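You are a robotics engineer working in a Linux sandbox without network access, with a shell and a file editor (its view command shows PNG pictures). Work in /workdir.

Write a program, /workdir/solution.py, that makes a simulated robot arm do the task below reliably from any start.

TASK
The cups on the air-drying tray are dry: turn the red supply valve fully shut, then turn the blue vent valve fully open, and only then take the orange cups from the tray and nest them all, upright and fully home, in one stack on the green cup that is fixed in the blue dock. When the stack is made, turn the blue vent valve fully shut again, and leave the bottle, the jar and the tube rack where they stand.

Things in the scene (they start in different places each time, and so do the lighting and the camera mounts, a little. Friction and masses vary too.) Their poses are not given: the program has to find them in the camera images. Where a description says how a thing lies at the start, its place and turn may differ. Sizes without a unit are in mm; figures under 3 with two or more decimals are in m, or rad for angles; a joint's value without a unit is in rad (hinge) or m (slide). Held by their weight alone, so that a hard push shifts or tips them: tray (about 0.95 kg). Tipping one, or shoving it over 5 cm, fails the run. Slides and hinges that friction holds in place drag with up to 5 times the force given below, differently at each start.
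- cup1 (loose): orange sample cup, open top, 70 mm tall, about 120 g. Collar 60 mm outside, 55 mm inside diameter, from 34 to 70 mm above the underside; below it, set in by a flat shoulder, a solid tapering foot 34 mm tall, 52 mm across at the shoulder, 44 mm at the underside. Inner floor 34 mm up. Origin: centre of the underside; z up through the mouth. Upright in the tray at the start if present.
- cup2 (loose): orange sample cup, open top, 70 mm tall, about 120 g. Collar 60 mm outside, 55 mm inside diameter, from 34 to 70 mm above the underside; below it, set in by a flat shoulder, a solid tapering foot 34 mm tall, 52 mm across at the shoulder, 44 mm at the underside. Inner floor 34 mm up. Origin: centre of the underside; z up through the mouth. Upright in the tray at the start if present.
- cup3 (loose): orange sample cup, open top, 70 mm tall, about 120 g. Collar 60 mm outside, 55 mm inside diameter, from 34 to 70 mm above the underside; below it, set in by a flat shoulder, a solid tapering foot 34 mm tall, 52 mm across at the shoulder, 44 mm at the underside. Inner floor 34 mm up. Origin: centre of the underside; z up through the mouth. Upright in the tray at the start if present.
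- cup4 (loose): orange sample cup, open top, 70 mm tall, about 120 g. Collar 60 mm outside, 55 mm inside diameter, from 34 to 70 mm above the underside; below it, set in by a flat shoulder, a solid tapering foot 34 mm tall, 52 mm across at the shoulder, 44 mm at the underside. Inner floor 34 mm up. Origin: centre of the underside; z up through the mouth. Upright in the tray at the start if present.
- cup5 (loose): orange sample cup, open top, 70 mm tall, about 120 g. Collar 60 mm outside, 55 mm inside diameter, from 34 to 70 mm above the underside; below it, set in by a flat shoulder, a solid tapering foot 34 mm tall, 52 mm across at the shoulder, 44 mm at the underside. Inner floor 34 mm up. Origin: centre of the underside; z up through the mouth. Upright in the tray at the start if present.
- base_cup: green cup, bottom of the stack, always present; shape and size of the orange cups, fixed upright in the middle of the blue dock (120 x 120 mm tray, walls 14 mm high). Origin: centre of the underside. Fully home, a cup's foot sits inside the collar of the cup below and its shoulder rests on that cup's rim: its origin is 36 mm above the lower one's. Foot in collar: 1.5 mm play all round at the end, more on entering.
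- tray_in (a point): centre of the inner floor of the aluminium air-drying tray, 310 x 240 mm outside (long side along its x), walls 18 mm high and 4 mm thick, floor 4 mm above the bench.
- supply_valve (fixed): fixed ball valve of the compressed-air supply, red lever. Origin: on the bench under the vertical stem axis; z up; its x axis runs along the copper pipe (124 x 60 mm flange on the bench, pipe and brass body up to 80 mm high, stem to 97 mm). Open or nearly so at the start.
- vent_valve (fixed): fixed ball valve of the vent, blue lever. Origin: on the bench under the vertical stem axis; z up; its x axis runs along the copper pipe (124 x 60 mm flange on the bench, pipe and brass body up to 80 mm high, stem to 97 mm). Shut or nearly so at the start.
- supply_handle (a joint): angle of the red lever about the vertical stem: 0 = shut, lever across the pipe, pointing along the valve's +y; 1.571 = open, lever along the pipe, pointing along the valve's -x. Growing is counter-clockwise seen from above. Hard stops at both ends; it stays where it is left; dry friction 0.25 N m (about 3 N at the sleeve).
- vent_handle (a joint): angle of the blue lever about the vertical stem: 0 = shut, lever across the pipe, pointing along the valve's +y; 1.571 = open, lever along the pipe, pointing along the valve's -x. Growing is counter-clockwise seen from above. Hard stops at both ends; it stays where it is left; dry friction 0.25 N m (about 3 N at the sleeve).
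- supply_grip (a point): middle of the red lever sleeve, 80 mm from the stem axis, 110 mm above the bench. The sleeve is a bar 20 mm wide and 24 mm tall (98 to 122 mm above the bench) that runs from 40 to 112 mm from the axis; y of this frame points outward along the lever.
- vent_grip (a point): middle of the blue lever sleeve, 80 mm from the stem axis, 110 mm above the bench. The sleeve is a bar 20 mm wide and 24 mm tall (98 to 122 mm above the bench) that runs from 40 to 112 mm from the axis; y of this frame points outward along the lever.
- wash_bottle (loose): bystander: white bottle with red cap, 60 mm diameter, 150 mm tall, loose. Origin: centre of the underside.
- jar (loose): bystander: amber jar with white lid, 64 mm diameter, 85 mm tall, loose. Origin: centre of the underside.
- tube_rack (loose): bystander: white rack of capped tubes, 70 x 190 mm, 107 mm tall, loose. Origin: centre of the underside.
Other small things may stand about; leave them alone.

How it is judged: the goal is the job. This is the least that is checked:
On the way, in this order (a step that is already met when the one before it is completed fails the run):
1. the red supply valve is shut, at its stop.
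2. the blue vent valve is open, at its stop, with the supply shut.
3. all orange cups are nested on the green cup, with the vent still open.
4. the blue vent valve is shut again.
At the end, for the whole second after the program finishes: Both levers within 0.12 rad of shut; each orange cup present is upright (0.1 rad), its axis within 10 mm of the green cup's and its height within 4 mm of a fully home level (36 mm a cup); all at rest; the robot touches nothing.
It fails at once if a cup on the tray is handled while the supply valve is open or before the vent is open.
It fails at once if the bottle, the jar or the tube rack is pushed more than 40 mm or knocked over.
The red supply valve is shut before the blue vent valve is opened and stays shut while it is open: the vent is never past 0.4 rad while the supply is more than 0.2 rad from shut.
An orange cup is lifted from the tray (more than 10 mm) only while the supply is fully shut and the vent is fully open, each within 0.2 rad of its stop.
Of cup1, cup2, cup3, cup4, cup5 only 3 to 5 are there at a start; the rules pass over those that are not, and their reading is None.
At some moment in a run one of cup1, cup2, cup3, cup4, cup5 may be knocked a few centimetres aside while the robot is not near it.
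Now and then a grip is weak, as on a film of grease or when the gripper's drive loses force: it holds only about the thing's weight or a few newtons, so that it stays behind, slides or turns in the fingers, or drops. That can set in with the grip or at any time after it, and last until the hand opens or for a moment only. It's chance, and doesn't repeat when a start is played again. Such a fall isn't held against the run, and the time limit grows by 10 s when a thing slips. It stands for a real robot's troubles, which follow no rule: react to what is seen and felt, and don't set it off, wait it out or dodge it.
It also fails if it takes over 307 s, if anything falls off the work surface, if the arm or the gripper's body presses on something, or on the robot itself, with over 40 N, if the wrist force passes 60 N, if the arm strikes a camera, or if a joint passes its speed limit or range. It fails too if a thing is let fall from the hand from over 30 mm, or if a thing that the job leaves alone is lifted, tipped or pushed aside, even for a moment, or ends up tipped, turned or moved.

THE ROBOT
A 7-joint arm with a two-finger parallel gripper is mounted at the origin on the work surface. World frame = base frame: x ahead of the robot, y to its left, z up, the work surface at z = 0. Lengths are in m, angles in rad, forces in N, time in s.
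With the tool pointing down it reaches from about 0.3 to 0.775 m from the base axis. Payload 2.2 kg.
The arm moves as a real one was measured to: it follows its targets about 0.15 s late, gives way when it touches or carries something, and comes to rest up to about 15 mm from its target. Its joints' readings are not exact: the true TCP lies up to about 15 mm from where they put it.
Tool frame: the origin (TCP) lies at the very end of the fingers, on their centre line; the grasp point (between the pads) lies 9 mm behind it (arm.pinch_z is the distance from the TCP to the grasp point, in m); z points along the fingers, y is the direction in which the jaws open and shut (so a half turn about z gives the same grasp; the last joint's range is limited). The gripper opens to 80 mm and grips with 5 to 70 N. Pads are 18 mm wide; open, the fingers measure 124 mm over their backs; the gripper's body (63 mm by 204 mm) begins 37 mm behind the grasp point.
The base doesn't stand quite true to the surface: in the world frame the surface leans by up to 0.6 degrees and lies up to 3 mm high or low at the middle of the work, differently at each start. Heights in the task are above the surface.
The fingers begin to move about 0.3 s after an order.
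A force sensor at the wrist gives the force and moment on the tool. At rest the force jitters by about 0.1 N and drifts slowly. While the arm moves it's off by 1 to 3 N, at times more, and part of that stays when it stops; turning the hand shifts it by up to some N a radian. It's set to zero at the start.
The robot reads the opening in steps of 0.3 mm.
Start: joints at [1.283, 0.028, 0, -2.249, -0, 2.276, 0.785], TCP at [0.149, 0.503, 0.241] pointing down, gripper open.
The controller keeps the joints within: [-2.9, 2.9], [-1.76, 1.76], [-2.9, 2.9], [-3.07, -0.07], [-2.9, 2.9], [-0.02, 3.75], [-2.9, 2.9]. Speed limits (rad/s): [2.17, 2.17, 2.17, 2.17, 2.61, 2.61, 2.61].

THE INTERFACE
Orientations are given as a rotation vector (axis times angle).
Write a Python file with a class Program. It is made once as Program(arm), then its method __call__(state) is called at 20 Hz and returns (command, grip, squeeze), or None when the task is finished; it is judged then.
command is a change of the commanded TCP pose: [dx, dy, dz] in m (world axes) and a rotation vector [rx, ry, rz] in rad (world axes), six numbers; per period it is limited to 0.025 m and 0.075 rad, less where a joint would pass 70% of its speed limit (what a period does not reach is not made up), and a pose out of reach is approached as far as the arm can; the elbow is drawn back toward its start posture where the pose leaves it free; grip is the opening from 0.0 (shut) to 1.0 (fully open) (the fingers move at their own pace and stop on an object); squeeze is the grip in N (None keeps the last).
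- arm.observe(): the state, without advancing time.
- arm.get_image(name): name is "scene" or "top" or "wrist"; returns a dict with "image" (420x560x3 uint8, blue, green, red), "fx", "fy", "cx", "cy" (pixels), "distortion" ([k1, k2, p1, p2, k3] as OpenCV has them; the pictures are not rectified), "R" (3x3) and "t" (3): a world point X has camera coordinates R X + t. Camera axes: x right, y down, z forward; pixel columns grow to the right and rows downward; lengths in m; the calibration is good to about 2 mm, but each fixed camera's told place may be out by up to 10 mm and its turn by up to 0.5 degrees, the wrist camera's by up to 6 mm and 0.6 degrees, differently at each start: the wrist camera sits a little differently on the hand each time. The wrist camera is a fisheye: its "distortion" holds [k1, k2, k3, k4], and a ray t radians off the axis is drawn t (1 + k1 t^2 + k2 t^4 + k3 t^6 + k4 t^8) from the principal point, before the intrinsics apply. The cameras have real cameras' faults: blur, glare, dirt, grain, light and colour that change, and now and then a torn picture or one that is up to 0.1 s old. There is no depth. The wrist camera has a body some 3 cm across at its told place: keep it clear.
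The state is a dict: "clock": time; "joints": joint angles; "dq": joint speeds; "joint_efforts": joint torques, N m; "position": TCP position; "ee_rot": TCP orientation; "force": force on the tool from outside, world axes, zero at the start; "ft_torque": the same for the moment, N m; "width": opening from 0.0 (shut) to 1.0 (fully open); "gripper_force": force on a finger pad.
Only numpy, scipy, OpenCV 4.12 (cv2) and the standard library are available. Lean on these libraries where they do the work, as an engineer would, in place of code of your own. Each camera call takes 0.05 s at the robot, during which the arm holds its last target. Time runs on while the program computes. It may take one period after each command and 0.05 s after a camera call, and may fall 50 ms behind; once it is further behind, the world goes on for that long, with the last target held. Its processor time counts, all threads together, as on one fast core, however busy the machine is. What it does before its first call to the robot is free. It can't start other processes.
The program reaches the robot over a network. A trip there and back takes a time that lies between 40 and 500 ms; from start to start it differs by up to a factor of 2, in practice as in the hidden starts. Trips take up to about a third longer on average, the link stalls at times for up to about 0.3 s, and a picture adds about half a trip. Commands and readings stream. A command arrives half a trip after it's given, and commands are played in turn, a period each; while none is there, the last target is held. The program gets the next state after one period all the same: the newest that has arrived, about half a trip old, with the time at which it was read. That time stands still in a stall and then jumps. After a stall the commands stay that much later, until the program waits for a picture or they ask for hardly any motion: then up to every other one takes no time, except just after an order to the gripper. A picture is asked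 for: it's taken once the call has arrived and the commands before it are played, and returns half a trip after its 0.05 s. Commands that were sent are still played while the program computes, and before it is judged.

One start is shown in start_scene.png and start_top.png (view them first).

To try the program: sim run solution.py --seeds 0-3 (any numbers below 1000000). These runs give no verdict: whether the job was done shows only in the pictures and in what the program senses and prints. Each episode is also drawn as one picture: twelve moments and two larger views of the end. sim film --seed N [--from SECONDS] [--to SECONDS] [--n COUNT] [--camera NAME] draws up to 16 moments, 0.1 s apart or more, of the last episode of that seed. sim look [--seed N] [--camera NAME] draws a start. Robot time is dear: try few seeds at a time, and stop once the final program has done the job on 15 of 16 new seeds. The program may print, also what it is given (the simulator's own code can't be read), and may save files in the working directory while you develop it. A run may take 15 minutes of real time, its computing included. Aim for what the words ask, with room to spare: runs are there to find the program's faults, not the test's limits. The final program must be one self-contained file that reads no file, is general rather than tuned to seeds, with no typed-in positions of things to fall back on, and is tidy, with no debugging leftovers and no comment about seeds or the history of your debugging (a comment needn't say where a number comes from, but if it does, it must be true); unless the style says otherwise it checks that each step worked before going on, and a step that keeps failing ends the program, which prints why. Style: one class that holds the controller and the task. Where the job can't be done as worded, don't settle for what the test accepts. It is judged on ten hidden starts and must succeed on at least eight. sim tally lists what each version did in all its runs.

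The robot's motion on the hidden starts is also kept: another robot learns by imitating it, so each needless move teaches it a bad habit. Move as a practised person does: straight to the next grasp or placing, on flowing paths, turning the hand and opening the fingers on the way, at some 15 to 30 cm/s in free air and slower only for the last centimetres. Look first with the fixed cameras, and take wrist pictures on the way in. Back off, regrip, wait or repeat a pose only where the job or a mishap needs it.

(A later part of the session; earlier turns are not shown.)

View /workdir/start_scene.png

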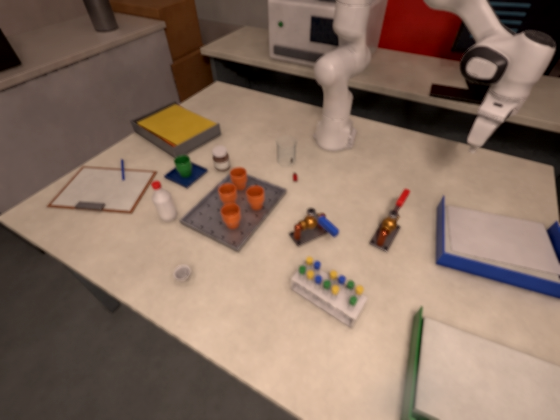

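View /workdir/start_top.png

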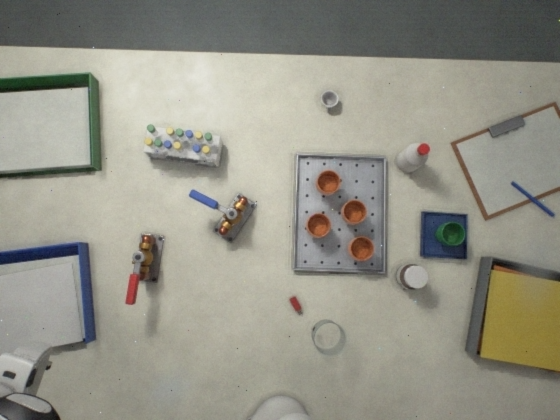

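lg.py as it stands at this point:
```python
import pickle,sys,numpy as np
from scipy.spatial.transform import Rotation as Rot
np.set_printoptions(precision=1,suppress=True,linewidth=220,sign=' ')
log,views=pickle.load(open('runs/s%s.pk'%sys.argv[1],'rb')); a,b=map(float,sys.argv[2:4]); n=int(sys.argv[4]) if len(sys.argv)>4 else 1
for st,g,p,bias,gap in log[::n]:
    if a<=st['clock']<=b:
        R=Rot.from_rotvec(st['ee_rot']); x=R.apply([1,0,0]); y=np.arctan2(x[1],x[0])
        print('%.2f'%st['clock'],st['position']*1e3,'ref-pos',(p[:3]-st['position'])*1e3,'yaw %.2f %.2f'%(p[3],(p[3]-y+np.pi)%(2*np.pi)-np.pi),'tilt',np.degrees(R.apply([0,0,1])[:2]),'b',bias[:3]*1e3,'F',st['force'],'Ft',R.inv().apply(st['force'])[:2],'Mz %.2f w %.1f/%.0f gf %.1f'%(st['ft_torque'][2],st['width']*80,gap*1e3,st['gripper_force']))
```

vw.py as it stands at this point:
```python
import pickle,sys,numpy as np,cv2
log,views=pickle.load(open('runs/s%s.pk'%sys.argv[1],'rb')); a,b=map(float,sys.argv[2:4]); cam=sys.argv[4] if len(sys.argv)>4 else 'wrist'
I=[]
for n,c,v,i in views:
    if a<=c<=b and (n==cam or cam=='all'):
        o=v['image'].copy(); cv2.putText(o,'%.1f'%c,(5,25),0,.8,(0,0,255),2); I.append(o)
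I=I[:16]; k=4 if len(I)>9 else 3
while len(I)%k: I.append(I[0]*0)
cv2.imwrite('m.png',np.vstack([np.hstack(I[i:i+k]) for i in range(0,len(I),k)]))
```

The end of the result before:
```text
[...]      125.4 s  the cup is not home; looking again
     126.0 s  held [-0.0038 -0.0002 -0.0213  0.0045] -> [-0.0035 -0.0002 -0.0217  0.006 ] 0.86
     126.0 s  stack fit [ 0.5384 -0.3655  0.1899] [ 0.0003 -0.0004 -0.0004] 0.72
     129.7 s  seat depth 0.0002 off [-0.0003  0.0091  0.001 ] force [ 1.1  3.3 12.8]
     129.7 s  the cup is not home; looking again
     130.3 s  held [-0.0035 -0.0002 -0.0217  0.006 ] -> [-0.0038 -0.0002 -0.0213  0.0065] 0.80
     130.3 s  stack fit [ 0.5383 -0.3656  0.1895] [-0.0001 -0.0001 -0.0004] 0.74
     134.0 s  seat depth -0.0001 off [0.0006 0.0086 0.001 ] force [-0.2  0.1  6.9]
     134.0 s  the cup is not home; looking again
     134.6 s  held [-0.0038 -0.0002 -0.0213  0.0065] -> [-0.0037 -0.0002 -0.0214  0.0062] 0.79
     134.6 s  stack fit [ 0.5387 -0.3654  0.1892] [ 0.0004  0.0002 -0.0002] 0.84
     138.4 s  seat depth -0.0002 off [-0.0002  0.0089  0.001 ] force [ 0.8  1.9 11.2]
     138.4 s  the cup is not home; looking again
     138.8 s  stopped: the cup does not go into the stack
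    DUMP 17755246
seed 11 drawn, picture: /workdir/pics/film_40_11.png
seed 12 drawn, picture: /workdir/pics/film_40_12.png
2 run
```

```bash
cd /workdir && python3 lg.py 12 38.5 58 4 | cut -c1-170; python3 vw.py 12 16 32
```

View /workdir/m.png

```text
39.08 [ 572.  -213.4  123.8] ref-pos [ 2.5 -1.5 -2.9] yaw 2.54 -0.06 tilt [-0.3 -0.3] b [-1.3 -0.  -1.7] F [-0.2 -0.1  0.2] Ft [ 0.1 -0.2] Mz -0.01 w 80.1/80 gf 0.0
39.27 [ 572.6 -213.7  123.4] ref-pos [ 3.3 -2.4 -4.1] yaw 2.34 -0.24 tilt [ 0.  -0.4] b [-0.9 -0.2 -1.4] F [ 0.2 -0.4  1.2] Ft [-0.4 -0.2] Mz 0.04 w 80.1/80 gf 0.0
39.48 [ 572.7 -216.7  116.2] ref-pos [ 4.4 -0.6  1.7] yaw 2.14 -0.30 tilt [ 2.9 -3.2] b [-0.6 -0.2 -1.2] F [-0.4 -0.9 -0.4] Ft [-0.3 -0.9] Mz -0.01 w 80.1/80 gf 0.0
39.67 [ 574.5 -214.8  114.8] ref-pos [ 3.8 -3.4  1.9] yaw 1.97 -0.27 tilt [ 6.  -8.7] b [-0.2 -0.2 -0.5] F [-0.4  0.3  0.9] Ft [ 0.3 -0.2] Mz -0.01 w 80.1/80 gf 0.0
39.88 [ 575.2 -213.9  115.4] ref-pos [ 4.3 -5.2  0.3] yaw 1.81 -0.25 tilt [  6.9 -14.3] b [ 0.2 -0.9  0. ] F [-0.5  0.3 -0.1] Ft [ 0.5 -0.3] Mz -0.00 w 80.1/80 gf 0.0
40.08 [ 577.2 -214.   115.9] ref-pos [ 3.2 -5.8 -4.4] yaw 1.68 -0.22 tilt [  6.2 -19.4] b [ 0.6 -1.6  0.2] F [-0.3  0.6  0.4] Ft [ 0.5 -0.1] Mz 0.01 w 80.1/80 gf 0.0
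40.27 [ 581.2 -214.3  114.7] ref-pos [ -0.8  -5.6 -20.1] yaw 1.66 -0.08 tilt [  4.1 -24.4] b [ 0.6 -2.6  0.2] F [-1.   0.2 -0.1] Ft [ 0.4 -0.9] Mz -0.00 w 80.1/80 gf 0.0
40.48 [ 583.4 -216.   106. ] ref-pos [ -3.   -3.9 -31.4] yaw 1.66 -0.01 tilt [  2.7 -26.5] b [ 0.2 -3.3  0.2] F [-0.3  0.4  0.4] Ft [ 0.2 -0.2] Mz 0.02 w 80.1/80 gf 0.0
40.67 [ 579.8 -223.3   87.3] ref-pos [  0.6   3.3 -32.7] yaw 1.66 0.00 tilt [  2.5 -26.8] b [ 0.1 -3.2  0.2] F [-0.1 -0.2  0.1] Ft [-0.2 -0.1] Mz 0.00 w 80.1/80 gf 0.0
40.88 [ 579.6 -223.2   66.7] ref-pos [  0.9   3.3 -29.7] yaw 1.66 0.01 tilt [  2.5 -26.8] b [ 0.2 -2.7  0.2] F [-0.  -0.1 -0.3] Ft [ 0. -0.] Mz 0.01 w 80.1/0 gf 0.0
41.08 [ 580.1 -222.1   46.8] ref-pos [  0.4   2.2 -13.8] yaw 1.66 0.01 tilt [  2.5 -26.9] b [ 0.3 -2.3  0.1] F [ 0.2  0.1  0.2] Ft [ 0.   0.2] Mz 0.02 w 80.1/0 gf 0.0
41.27 [ 579.6 -222.2   32.6] ref-pos [ 0.9  2.3  0.5] yaw 1.66 0.00 tilt [  2.4 -27. ] b [ 0.4 -1.9  0.2] F [-0.8  0.7  2.7] Ft [-0.6 -0.7] Mz -0.00 w 80.1/0 gf 0.0
41.48 [ 583.3 -221.8   34.1] ref-pos [-2.9  1.9 -1. ] yaw 1.66 0.00 tilt [  2.7 -27.1] b [ 0.1 -1.5  0.1] F [-0.2 -0.3  0.4] Ft [-0.5 -0.2] Mz 0.02 w 65.2/0 gf 0.0
41.67 [ 583.6 -221.7   34.2] ref-pos [-3.2  1.8 10.8] yaw 1.66 0.00 tilt [  2.8 -27.2] b [-0.5 -1.2 -0.1] F [-0.3  0.   0.2] Ft [-0.1 -0.3] Mz -0.00 w 59.5/0 gf 30.0
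41.88 [ 584.  -221.6   35.1] ref-pos [-3.6  1.7 47.9] yaw 1.66 0.00 tilt [  2.9 -27.3] b [-1.  -0.9 -0.1] F [ 0.2 -0.  -2.1] Ft [ 1.   0.2] Mz 0.02 w 59.5/0 gf 30.0
42.08 [ 584.5 -221.4   54.7] ref-pos [-4.   1.5 68.4] yaw 1.66 -0.00 tilt [  3.  -27.5] b [-1.3 -0.8 -0.1] F [-0.1  0.3 -3.3] Ft [ 1.8 -0.1] Mz -0.01 w 59.5/0 gf 30.0
42.27 [ 585.7 -222.6  101.5] ref-pos [-5.9 -1.6 54.8] yaw 1.66 0.01 tilt [  3.  -27.3] b [-1.6 -0.7 -0. ] F [-1.1 -0.8 -1.1] Ft [-0.1 -1.2] Mz 0.02 w 59.5/0 gf 30.0
42.48 [ 582.8 -222.8  143.9] ref-pos [ -6.9 -25.4  20.8] yaw 1.66 0.01 tilt [  2.7 -26.8] b [-1.9 -0.6 -0.1] F [-0.9  0.6 -1. ] Ft [ 1.1 -0.9] Mz -0.01 w 59.5/0 gf 30.0
42.67 [ 579.4 -232.1  167.6] ref-pos [ -8.2 -44.7   0.6] yaw 1.65 -0.00 tilt [  2.2 -23.6] b [-2.1 -0.6 -0.1] F [ 0.4  2.  -0.6] Ft [ 2.   0.6] Mz 0.02 w 59.5/0 gf 30.0
42.88 [ 571.3 -269.1  170.3] ref-pos [ -5.6 -41.4  -0.5] yaw 1.64 -0.01 tilt [  0.8 -15.2] b [-2.  -0.6 -0.4] F [ 0.5 -1.2 -1.7] Ft [-0.7  0.4] Mz 0.01 w 59.5/0 gf 30.0
43.08 [ 565.8 -300.4  172. ] ref-pos [ -6.3 -48.6  -0.7] yaw 1.63 -0.01 tilt [-0.4 -4.7] b [-1.9 -0.5 -0.6] F [-0.4  0.2 -1. ] Ft [ 0.3 -0.4] Mz 0.00 w 59.5/0 gf 30.0
43.27 [ 561.2 -335.7  173. ] ref-pos [ -7.3 -47.5  -0.5] yaw 1.62 -0.00 tilt [-1.3  8.1] b [-1.8 -0.5 -0.8] F [-0.8 -1.3 -0.2] Ft [-1.3 -0.9] Mz 0.00 w 59.5/0 gf 30.0
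43.48 [ 557.  -374.9  171.6] ref-pos [ -7.  -32.7   1.9] yaw 1.61 0.00 tilt [-1.  20.6] b [-1.8 -0.5 -0.8] F [-1.3 -0.7 -0.8] Ft [-0.9 -1.3] Mz -0.02 w 59.5/0 gf 30.0
43.67 [ 555.6 -401.5  170.8] ref-pos [ -8.1 -21.4   3.2] yaw 1.61 0.00 tilt [-0.5 29.5] b [-2.  -0.5 -0.6] F [-0.6  0.3 -1.4] Ft [-0.5 -0.6] Mz -0.02 w 59.5/0 gf 30.0
43.88 [ 555.5 -417.1  171.5] ref-pos [-10.3 -20.    3. ] yaw 1.60 -0.01 tilt [-0.4 34.5] b [-2.6 -0.5 -0.4] F [-0.1 -1.3 -0.7] Ft [-1.5 -0.2] Mz 0.01 w 59.5/0 gf 30.0
44.08 [ 569.6 -425.   167.1] ref-pos [-25.6 -19.1   7.7] yaw 1.60 -0.05 tilt [  1.4  35.4] b [-4.7 -0.5  0.7] F [ 1.3 -0.7 -1.5] Ft [-1.6  1.2] Mz -0.19 w 59.5/0 gf 30.0
44.27 [ 561.6 -421.9  170.7] ref-pos [-17.6 -22.9   4.1] yaw 1.60 -0.07 tilt [-0.3 36.8] b [-8.2 -1.2  1.6] F [ 0.3 -0.3 -0.2] Ft [-0.3  0.3] Mz -0.05 w 59.5/0 gf 30.0
44.48 [ 548.9 -419.6  162.5] ref-pos [ -4.9 -25.2  12.4] yaw 1.60 -0.07 tilt [-1.7 38.8] b [-10.1  -4.9   3.3] F [-0.6  1.2 -0.5] Ft [ 0.6 -0.5] Mz 0.04 w 59.5/0 gf 30.0
44.92 [ 523.8 -407.1  154.1] ref-pos [ 19.2 -26.6  20.6] yaw 1.60 -0.04 tilt [-4.7 43.4] b [ -6.5 -10.2   7.5] F [-0.6 -0.1 -1.5] Ft [-1.2 -0.6] Mz 0.00 w 59.5/0 gf 30.0
45.12 [ 522.4 -406.6  156.4] ref-pos [ 17.2   9.1  17.8] yaw 1.60 -0.05 tilt [-4.9 43.5] b [ -3.6 -10.7  10.5] F [-0.5  1.  -1.2] Ft [-0.3 -0.3] Mz 0.03 w 59.5/0 gf 30.0
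45.33 [ 524.4 -408.5  151.4] ref-pos [ 12.8  39.3  21.7] yaw 1.60 -0.05 tilt [-3.1 44.3] b [ -2.1 -10.8  12.3] F [-1.2 -0.9 -2.1] Ft [-2.2 -1.3] Mz -0.00 w 59.5/0 gf 30.0
45.52 [ 531.  -406.2  154.8] ref-pos [  5.8  40.6   8.4] yaw 1.60 -0.06 tilt [-1.1 44.1] b [ -1.2 -10.7  14. ] F [ 0.6  0.8 -3.7] Ft [-2.4  0.5] Mz 0.01 w 59.5/0 gf 30.0
45.73 [ 539.4 -405.5  185.2] ref-pos [ -2.6  40.  -35.4] yaw 1.60 -0.07 tilt [  2.2  41.7] b [-1.1 -9.2 14.1] F [-0.5 -2.4  0.7] Ft [-1.1 -0.5] Mz -0.06 w 59.5/0 gf 30.0
46.18 [ 523.6 -341.9  135.4] ref-pos [ 13.2 -23.6   0.5] yaw 1.60 -0.01 tilt [  0.4  41.5] b [  0.5 -13.2  14.4] F [ 0.   0.4 -2.9] Ft [-1.8 -0. ] Mz 0.03 w 59.5/0 gf 30.
46.38 [ 520.1 -350.5  141.5] ref-pos [ 16.7 -15.1 -12. ] yaw 1.60 -0.01 tilt [  1.2  41.2] b [  3.3 -16.4  14.6] F [ 0.2  0.  -0.8] Ft [-0.5  0.1] Mz -0.08 w 59.5/0 gf 30
46.58 [ 516.9 -350.6  129.8] ref-pos [ 19.9 -14.9  -0.2] yaw 1.60 0.00 tilt [  0.7  41.3] b [  6.9 -19.1  14.6] F [-1.   0.7 -1.7] Ft [-0.7 -1. ] Mz 0.02 w 59.5/0 gf 30.0
46.78 [ 521.2 -352.8  125.9] ref-pos [ 15.6 -12.8   3.7] yaw 1.60 0.00 tilt [  0.7  41.4] b [ 10.4 -21.9  15.3] F [-0.1  0.4 -1.8] Ft [-1.1 -0.2] Mz -0.05 w 59.5/0 gf 30.
46.98 [ 522.6 -355.6  131.5] ref-pos [ 14.2 -10.   -2. ] yaw 1.60 0.00 tilt [  0.  42.] b [ 13.3 -24.1  15.3] F [-0.5 -0.  -1.1] Ft [-0.8 -0.5] Mz -0.02 w 59.5/0 gf 30.0
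47.18 [ 525.4 -357.8  133. ] ref-pos [11.4 -7.7 -3.5] yaw 1.60 0.00 tilt [-0.4 42.5] b [ 15.8 -25.   14.6] F [-0.3  0.1 -1.8] Ft [-1.3 -0.3] Mz -0.02 w 59.5/0 gf 30.0
47.38 [ 528.5 -359.5  132.1] ref-pos [ 8.3 -6.  -2.5] yaw 1.60 0.00 tilt [-0.7 42.9] b [ 17.7 -25.   14. ] F [-0.2  0.1 -1.5] Ft [-1.  -0.2] Mz -0.02 w 59.5/0 gf 30.0
47.58 [ 531.2 -359.9  131. ] ref-pos [ 5.6 -5.6 -1.4] yaw 1.60 0.00 tilt [-0.8 43.3] b [ 19.  -25.   13.7] F [-0.6 -0.1 -1.2] Ft [-1.  -0.6] Mz -0.03 w 59.5/0 gf 30.0
47.78 [ 533.2 -360.   130.6] ref-pos [ 3.6 -5.6 -1.1] yaw 1.60 0.00 tilt [-0.9 43.6] b [ 19.9 -25.   13.4] F [-0.3 -0.2 -1.2] Ft [-1.  -0.3] Mz -0.03 w 59.5/0 gf 30.0
47.98 [ 534.5 -360.2  130.4] ref-pos [ 2.3 -5.4 -0.8] yaw 1.60 -0.00 tilt [-1.  43.7] b [ 20.4 -25.   13.3] F [-0.3  0.1 -1.3] Ft [-1.  -0.3] Mz -0.02 w 59.5/0 gf 30.0
48.18 [ 535.4 -360.2  130.3] ref-pos [ 1.4 -5.3 -0.7] yaw 1.60 -0.00 tilt [-1.1 43.7] b [ 20.8 -25.   13.1] F [-0.2  0.1 -1.2] Ft [-0.9 -0.2] Mz -0.03 w 59.5/0 gf 30.0
48.38 [ 535.9 -360.3  130.2] ref-pos [ 0.9 -5.2 -0.6] yaw 1.60 -0.00 tilt [-1.1 43.7] b [ 21. -25.  13.] F [-0.3  0.2 -1.3] Ft [-0.8 -0.3] Mz -0.01 w 59.5/0 gf 30.0
48.58 [ 536.2 -360.3  130. ] ref-pos [ 0.6 -5.2 -0.5] yaw 1.60 -0.00 tilt [-1.2 43.7] b [ 21.1 -25.   12.9] F [-0.3  0.1 -1.4] Ft [-0.9 -0.3] Mz -0.02 w 59.5/0 gf 30.0
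48.78 [ 536.4 -360.4  129.9] ref-pos [ 0.4 -5.2 -0.4] yaw 1.60 -0.00 tilt [-1.2 43.8] b [ 21.2 -25.   12.8] F [-0.2  0.2 -1.3] Ft [-0.9 -0.2] Mz -0.03 w 59.5/0 gf 30.0
48.98 [ 536.5 -360.4  129.8] ref-pos [ 0.3 -5.2 -0.3] yaw 1.60 -0.00 tilt [-1.2 43.8] b [ 21.3 -25.   12.7] F [-0.3  0.3 -1.2] Ft [-0.7 -0.3] Mz -0.03 w 59.5/0 gf 30.0
49.18 [ 536.7 -360.4  129.7] ref-pos [ 0.1 -5.2 -2.3] yaw 1.60 -0.00 tilt [-1.2 43.8] b [ 21.3 -25.   12.7] F [-0.3  0.1 -1.3] Ft [-0.9 -0.3] Mz -0.03 w 59.5/0 gf 30.0
49.38 [ 536.8 -360.4  129.6] ref-pos [  0.   -5.1 -14. ] yaw 1.60 -0.00 tilt [-1.2 43.8] b [ 21.4 -25.   12.7] F [-0.1  0.2 -1.1] Ft [-0.7 -0.1] Mz -0.02 w 59.5/0 gf 30.0
49.58 [ 536.8 -360.8  124. ] ref-pos [  0.   -4.8 -17.8] yaw 1.60 -0.00 tilt [-1.3 43.8] b [ 21.4 -25.   12.7] F [-0.7 -0.1 -1. ] Ft [-0.8 -0.7] Mz -0.01 w 59.5/0 gf 30.0
49.78 [ 537.1 -360.1  109.1] ref-pos [ -0.3  -5.4 -10.5] yaw 1.60 -0.00 tilt [-1.5 43.9] b [ 21.4 -25.   12.7] F [-0.7  0.6 -1.2] Ft [-0.5 -0.7] Mz -0.03 w 59.5/0 gf 30.0
49.97 [ 537.5 -360.7  100.3] ref-pos [-0.7 -4.9 -9.7] yaw 1.60 -0.00 tilt [-1.4 44. ] b [ 21.4 -25.   12.7] F [-0.4 -0.5 -1.2] Ft [-1.2 -0.4] Mz -0.03 w 59.5/0 gf 30.0
50.18 [ 537.8 -361.1   93.7] ref-pos [ -1.   -4.4 -11.2] yaw 1.60 -0.00 tilt [-1.3 43.9] b [ 21.4 -25.   12.7] F [ 0.2 -0.4 -0.6] Ft [-0.7  0.1] Mz -0.10 w 59.5/0 gf 30.0
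50.83 [ 537.2 -360.7   86.9] ref-pos [-0.4 -4.8  2.8] yaw 1.60 0.01 tilt [-1.3 44.1] b [ 21.4 -25.   12.7] F [-0.3  0.2  0.8] Ft [ 0.7 -0.3] Mz 0.00 w 66.5/80 gf 0.0
51.24 [ 537.3 -360.3   85.7] ref-pos [-0.5 -5.3 18.4] yaw 1.60 0.01 tilt [-1.2 44.2] b [ 21.3 -25.   13. ] F [-0.7 -0.4  1.9] Ft [ 1.2 -0.7] Mz 0.03 w 80.1/80 gf 0.0
51.44 [ 537.4 -359.6   88.1] ref-pos [-0.6 -5.9 47.8] yaw 1.60 0.01 tilt [-1.2 44.4] b [ 21.2 -25.   13.1] F [-0.1  0.3 -0.7] Ft [-0.3 -0. ] Mz -0.00 w 80.1/80 gf 0.0
51.64 [ 538.7 -359.8  108.7] ref-pos [ 11.   12.3  57.3] yaw 1.61 0.01 tilt [-1.3 44.4] b [ 21.1 -25.   13.1] F [ 0.1  0.2 -0.1] Ft [ 0.1  0.1] Mz -0.02 w 80.1/80 gf 0.0
51.84 [ 541.6 -358.9  145.6] ref-pos [ 32.5  45.8  42.5] yaw 1.62 0.02 tilt [-1.5 43.6] b [ 21.1 -25.   13.1] F [-1.  -2.  -0.8] Ft [-1.9 -1.1] Mz 0.08 w 80.1/80 gf 0.0
52.04 [ 565.2 -327.4  178.6] ref-pos [ 26.   38.3  12.8] yaw 1.63 0.01 tilt [-2.  40.1] b [ 21.1 -25.   13.2] F [-1.   0.   0.8] Ft [ 0.6 -1. ] Mz -0.01 w 80.1/80 gf 0.0
52.24 [ 591.3 -286.5  195.7] ref-pos [14.9 18.7 -4.8] yaw 1.64 -0.01 tilt [-3. 35.] b [ 21. -25.  13.] F [ 0.8  1.1  2. ] Ft [ 2.   0.8] Mz -0.06 w 80.1/80 gf 0.0
52.44 [ 601.7 -268.7  191.4] ref-pos [19.6 22.1 -1. ] yaw 1.65 -0.01 tilt [-3.  31.7] b [ 21.  -25.   12.8] F [-0.6 -0.7 -0.3] Ft [-0.7 -0.6] Mz 0.01 w 80.1/80 gf 0.0
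52.64 [ 616.5 -248.5  187.8] ref-pos [25.8 31.4 -1.5] yaw 1.66 -0.01 tilt [-2.8 28.7] b [ 20.9 -25.   13. ] F [-0.9 -0.5  1.5] Ft [ 0.4 -1. ] Mz 0.01 w 80.1/80 gf 0.0
52.84 [ 633.3 -224.5  187.1] ref-pos [38.7 49.3 -8.8] yaw 1.67 -0.00 tilt [-2.8 24.5] b [ 20.9 -25.   13.1] F [ 0.  -0.2  1.1] Ft [ 0.3  0. ] Mz 0.01 w 80.1/80 gf 0.0
53.04 [ 657.6 -188.7  180.6] ref-pos [ 44.2  55.4 -10.2] yaw 1.69 -0.00 tilt [-2.6 18. ] b [ 20.9 -25.   13.1] F [ 0.3 -0.8  0.5] Ft [-0.6  0.2] Mz -0.01 w 80.1/80 gf 0.0
53.24 [ 686.2 -142.2  171.5] ref-pos [ 31.5  31.2 -11.8] yaw 1.70 -0.02 tilt [-2.2  9.6] b [ 20.9 -25.   13.2] F [-0.3  0.1 -0.2] Ft [ 0.1 -0.3] Mz -0.00 w 80.1/80 gf 0.0
53.44 [ 711.8 -103.5  163.9] ref-pos [  6.2  -7.1 -25.2] yaw 1.70 -0.03 tilt [-1.2  2.6] b [ 20.9 -25.   13.2] F [ 0.1  1.7 -0.5] Ft [ 1.6  0.4] Mz -0.00 w 80.1/80 gf 0.0
53.85 [ 718.1 -104.5  126.2] ref-pos [-0.3 -5.1 -6.7] yaw 1.70 -0.02 tilt [-0.8  0.6] b [ 20.9 -25.   13.2] F [-0.4 -0.6 -0.3] Ft [-0.5 -0.5] Mz -0.01 w 80.1/80 gf 0.0
54.05 [ 719.  -104.2  122. ] ref-pos [ -1.8  -3.4 -20.5] yaw 1.70 -0.02 tilt [-0.6  0.6] b [ 20.8 -25.   13.4] F [-0.1  0.1  0.4] Ft [ 0.1 -0.1] Mz 0.01 w 80.1/80 gf 0.0
54.25 [ 717.7 -101.7  111.6] ref-pos [ -0.4  -5.8 -18.4] yaw 1.70 -0.03 tilt [-0.6  0.7] b [ 20.7 -25.   13.4] F [ 0.2  0.1  0.7] Ft [ 0.   0.2] Mz 0.01 w 80.1/80 gf 0.0
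54.45 [ 717.  -100.1   91.2] ref-pos [ 0.3 -7.5  2. ] yaw 1.70 -0.03 tilt [-0.6  0.6] b [ 20.7 -25.   13.4] F [-0.6  0.  -0.8] Ft [ 0.1 -0.6] Mz 0.02 w 80.1/80 gf 0.0
54.65 [ 717.6 -100.4   86.4] ref-pos [-0.3 -7.1  6.8] yaw 1.70 -0.03 tilt [-0.4  0.5] b [ 20.8 -25.   14.5] F [-0.2 -0.2  0.1] Ft [-0.2 -0.2] Mz -0.00 w 80.1/80 gf 0.0
54.85 [ 718.3 -100.3   86.4] ref-pos [-1.  -7.2  6.8] yaw 1.70 -0.02 tilt [-0.3  0.5] b [ 20.6 -25.   15.9] F [-0.3 -0.3  0.1] Ft [-0.3 -0.4] Mz 0.01 w 80.1/80 gf 0.0
55.05 [ 718.7 -100.3   86.7] ref-pos [-1.4 -7.3  6.5] yaw 1.70 -0.02 tilt [-0.2  0.4] b [ 20.4 -25.   17.2] F [-0.2 -0.1 -0.2] Ft [-0.1 -0.3] Mz -0.01 w 80.1/80 gf 0.0
55.25 [ 719.3 -100.4   88.5] ref-pos [-2.  -7.2  4.7] yaw 1.70 -0.01 tilt [-0.   0.3] b [ 20.  -25.   18.3] F [-0.3  0.1  0.2] Ft [ 0.1 -0.3] Mz 0.01 w 80.1/80 gf 0.0
55.45 [ 719.7 -100.4   89.9] ref-pos [-2.5 -7.1  3.3] yaw 1.70 -0.01 tilt [ 0.   0.2] b [ 19.5 -25.   19. ] F [-0.2 -0.2  0.3] Ft [-0.1 -0.2] Mz -0.01 w 80.1/80 gf 0.0
55.65 [ 720.  -100.5   90.7] ref-pos [-2.7 -7.   2.5] yaw 1.70 -0.01 tilt [ 0.1  0.1] b [ 19.  -25.   19.6] F [-0.3  0.   0.1] Ft [ 0.1 -0.3] Mz 0.00 w 80.1/80 gf 0.0
55.85 [ 720.2 -100.6   91.4] ref-pos [-2.9 -6.9  1.8] yaw 1.70 -0.01 tilt [ 0.1  0. ] b [ 18.4 -25.   20. ] F [-0.4 -0.   0.1] Ft [ 0.  -0.4] Mz 0.00 w 80.1/80 gf 0.0
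56.05 [ 720.3 -100.7   91.9] ref-pos [-3.1 -6.8  1.3] yaw 1.70 -0.00 tilt [ 0.2  0. ] b [ 17.8 -25.   20.3] F [-0.2  0.1  0.2] Ft [ 0.1 -0.1] Mz -0.00 w 80.1/80 gf 0.0
56.25 [ 720.4 -100.8   92.3] ref-pos [-3.1 -6.7  0.9] yaw 1.70 -0.00 tilt [ 0.2 -0. ] b [ 17.2 -25.   20.5] F [-0.2  0.1  0.1] Ft [ 0.1 -0.2] Mz -0.02 w 80.1/80 gf 0.0
56.45 [ 720.5 -100.9   92.5] ref-pos [-3.2 -6.7  0.7] yaw 1.70 -0.00 tilt [ 0.2 -0. ] b [ 16.6 -25.   20.7] F [-0.2  0.   0.2] Ft [ 0.1 -0.2] Mz 0.01 w 80.1/80 gf 0.0
56.65 [ 720.5 -100.9   92.7] ref-pos [-3.3 -6.6  0.5] yaw 1.70 0.00 tilt [ 0.2 -0.1] b [ 15.9 -25.   20.8] F [-0.2  0.2  0.1] Ft [ 0.2 -0.2] Mz -0.00 w 80.1/80 gf 0.0
56.85 [ 720.1 -100.9   92.8] ref-pos [-2.9 -6.6  0.4] yaw 1.70 0.00 tilt [ 0.2 -0.1] b [ 15.3 -25.   20.9] F [-0.3  0.   0.3] Ft [ 0.1 -0.3] Mz 0.01 w 80.1/80 gf 0.0
57.05 [ 719.5 -100.9   92.9] ref-pos [-2.2 -6.6 -9.7] yaw 1.70 0.00 tilt [ 0.1 -0.1] b [ 14.8 -25.   20.9] F [-0.4  0.3  0.3] Ft [ 0.3 -0.4] Mz -0.01 w 80.1/80 gf 0.0
57.25 [ 718.4 -101.    92.1] ref-pos [ -1.1  -6.5 -26.6] yaw 1.70 0.00 tilt [-0.  -0.1] b [ 14.5 -25.   20.9] F [-0.2  0.2  0.2] Ft [ 0.2 -0.2] Mz -0.00 w 80.1/0 gf 0.0
57.45 [ 715.7 -100.9   82.5] ref-pos [  1.5  -6.6 -21.3] yaw 1.70 0.01 tilt [-0.4 -0. ] b [ 14.7 -25.   20.8] F [ 0.5 -0.1 -0.1] Ft [-0.1  0.5] Mz -0.01 w 80.1/0 gf 0.0
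57.65 [ 714.1 -100.7   63.9] ref-pos [ 3.2 -6.8 -2.7] yaw 1.70 0.01 tilt [-0.5  0. ] b [ 15.2 -25.   20.6] F [-0.   0.6 -0.7] Ft [ 0.6  0.1] Mz 0.00 w 80.1/0 gf 0.0
57.85 [ 714.9 -100.6   61.9] ref-pos [ 2.4 -6.9 -0.7] yaw 1.70 0.01 tilt [-0.3  0. ] b [ 15.7 -25.   20.5] F [ 0.5 -0.   0. ] Ft [-0.1  0.5] Mz -0.01 w 65.2/0 gf 0.2
```

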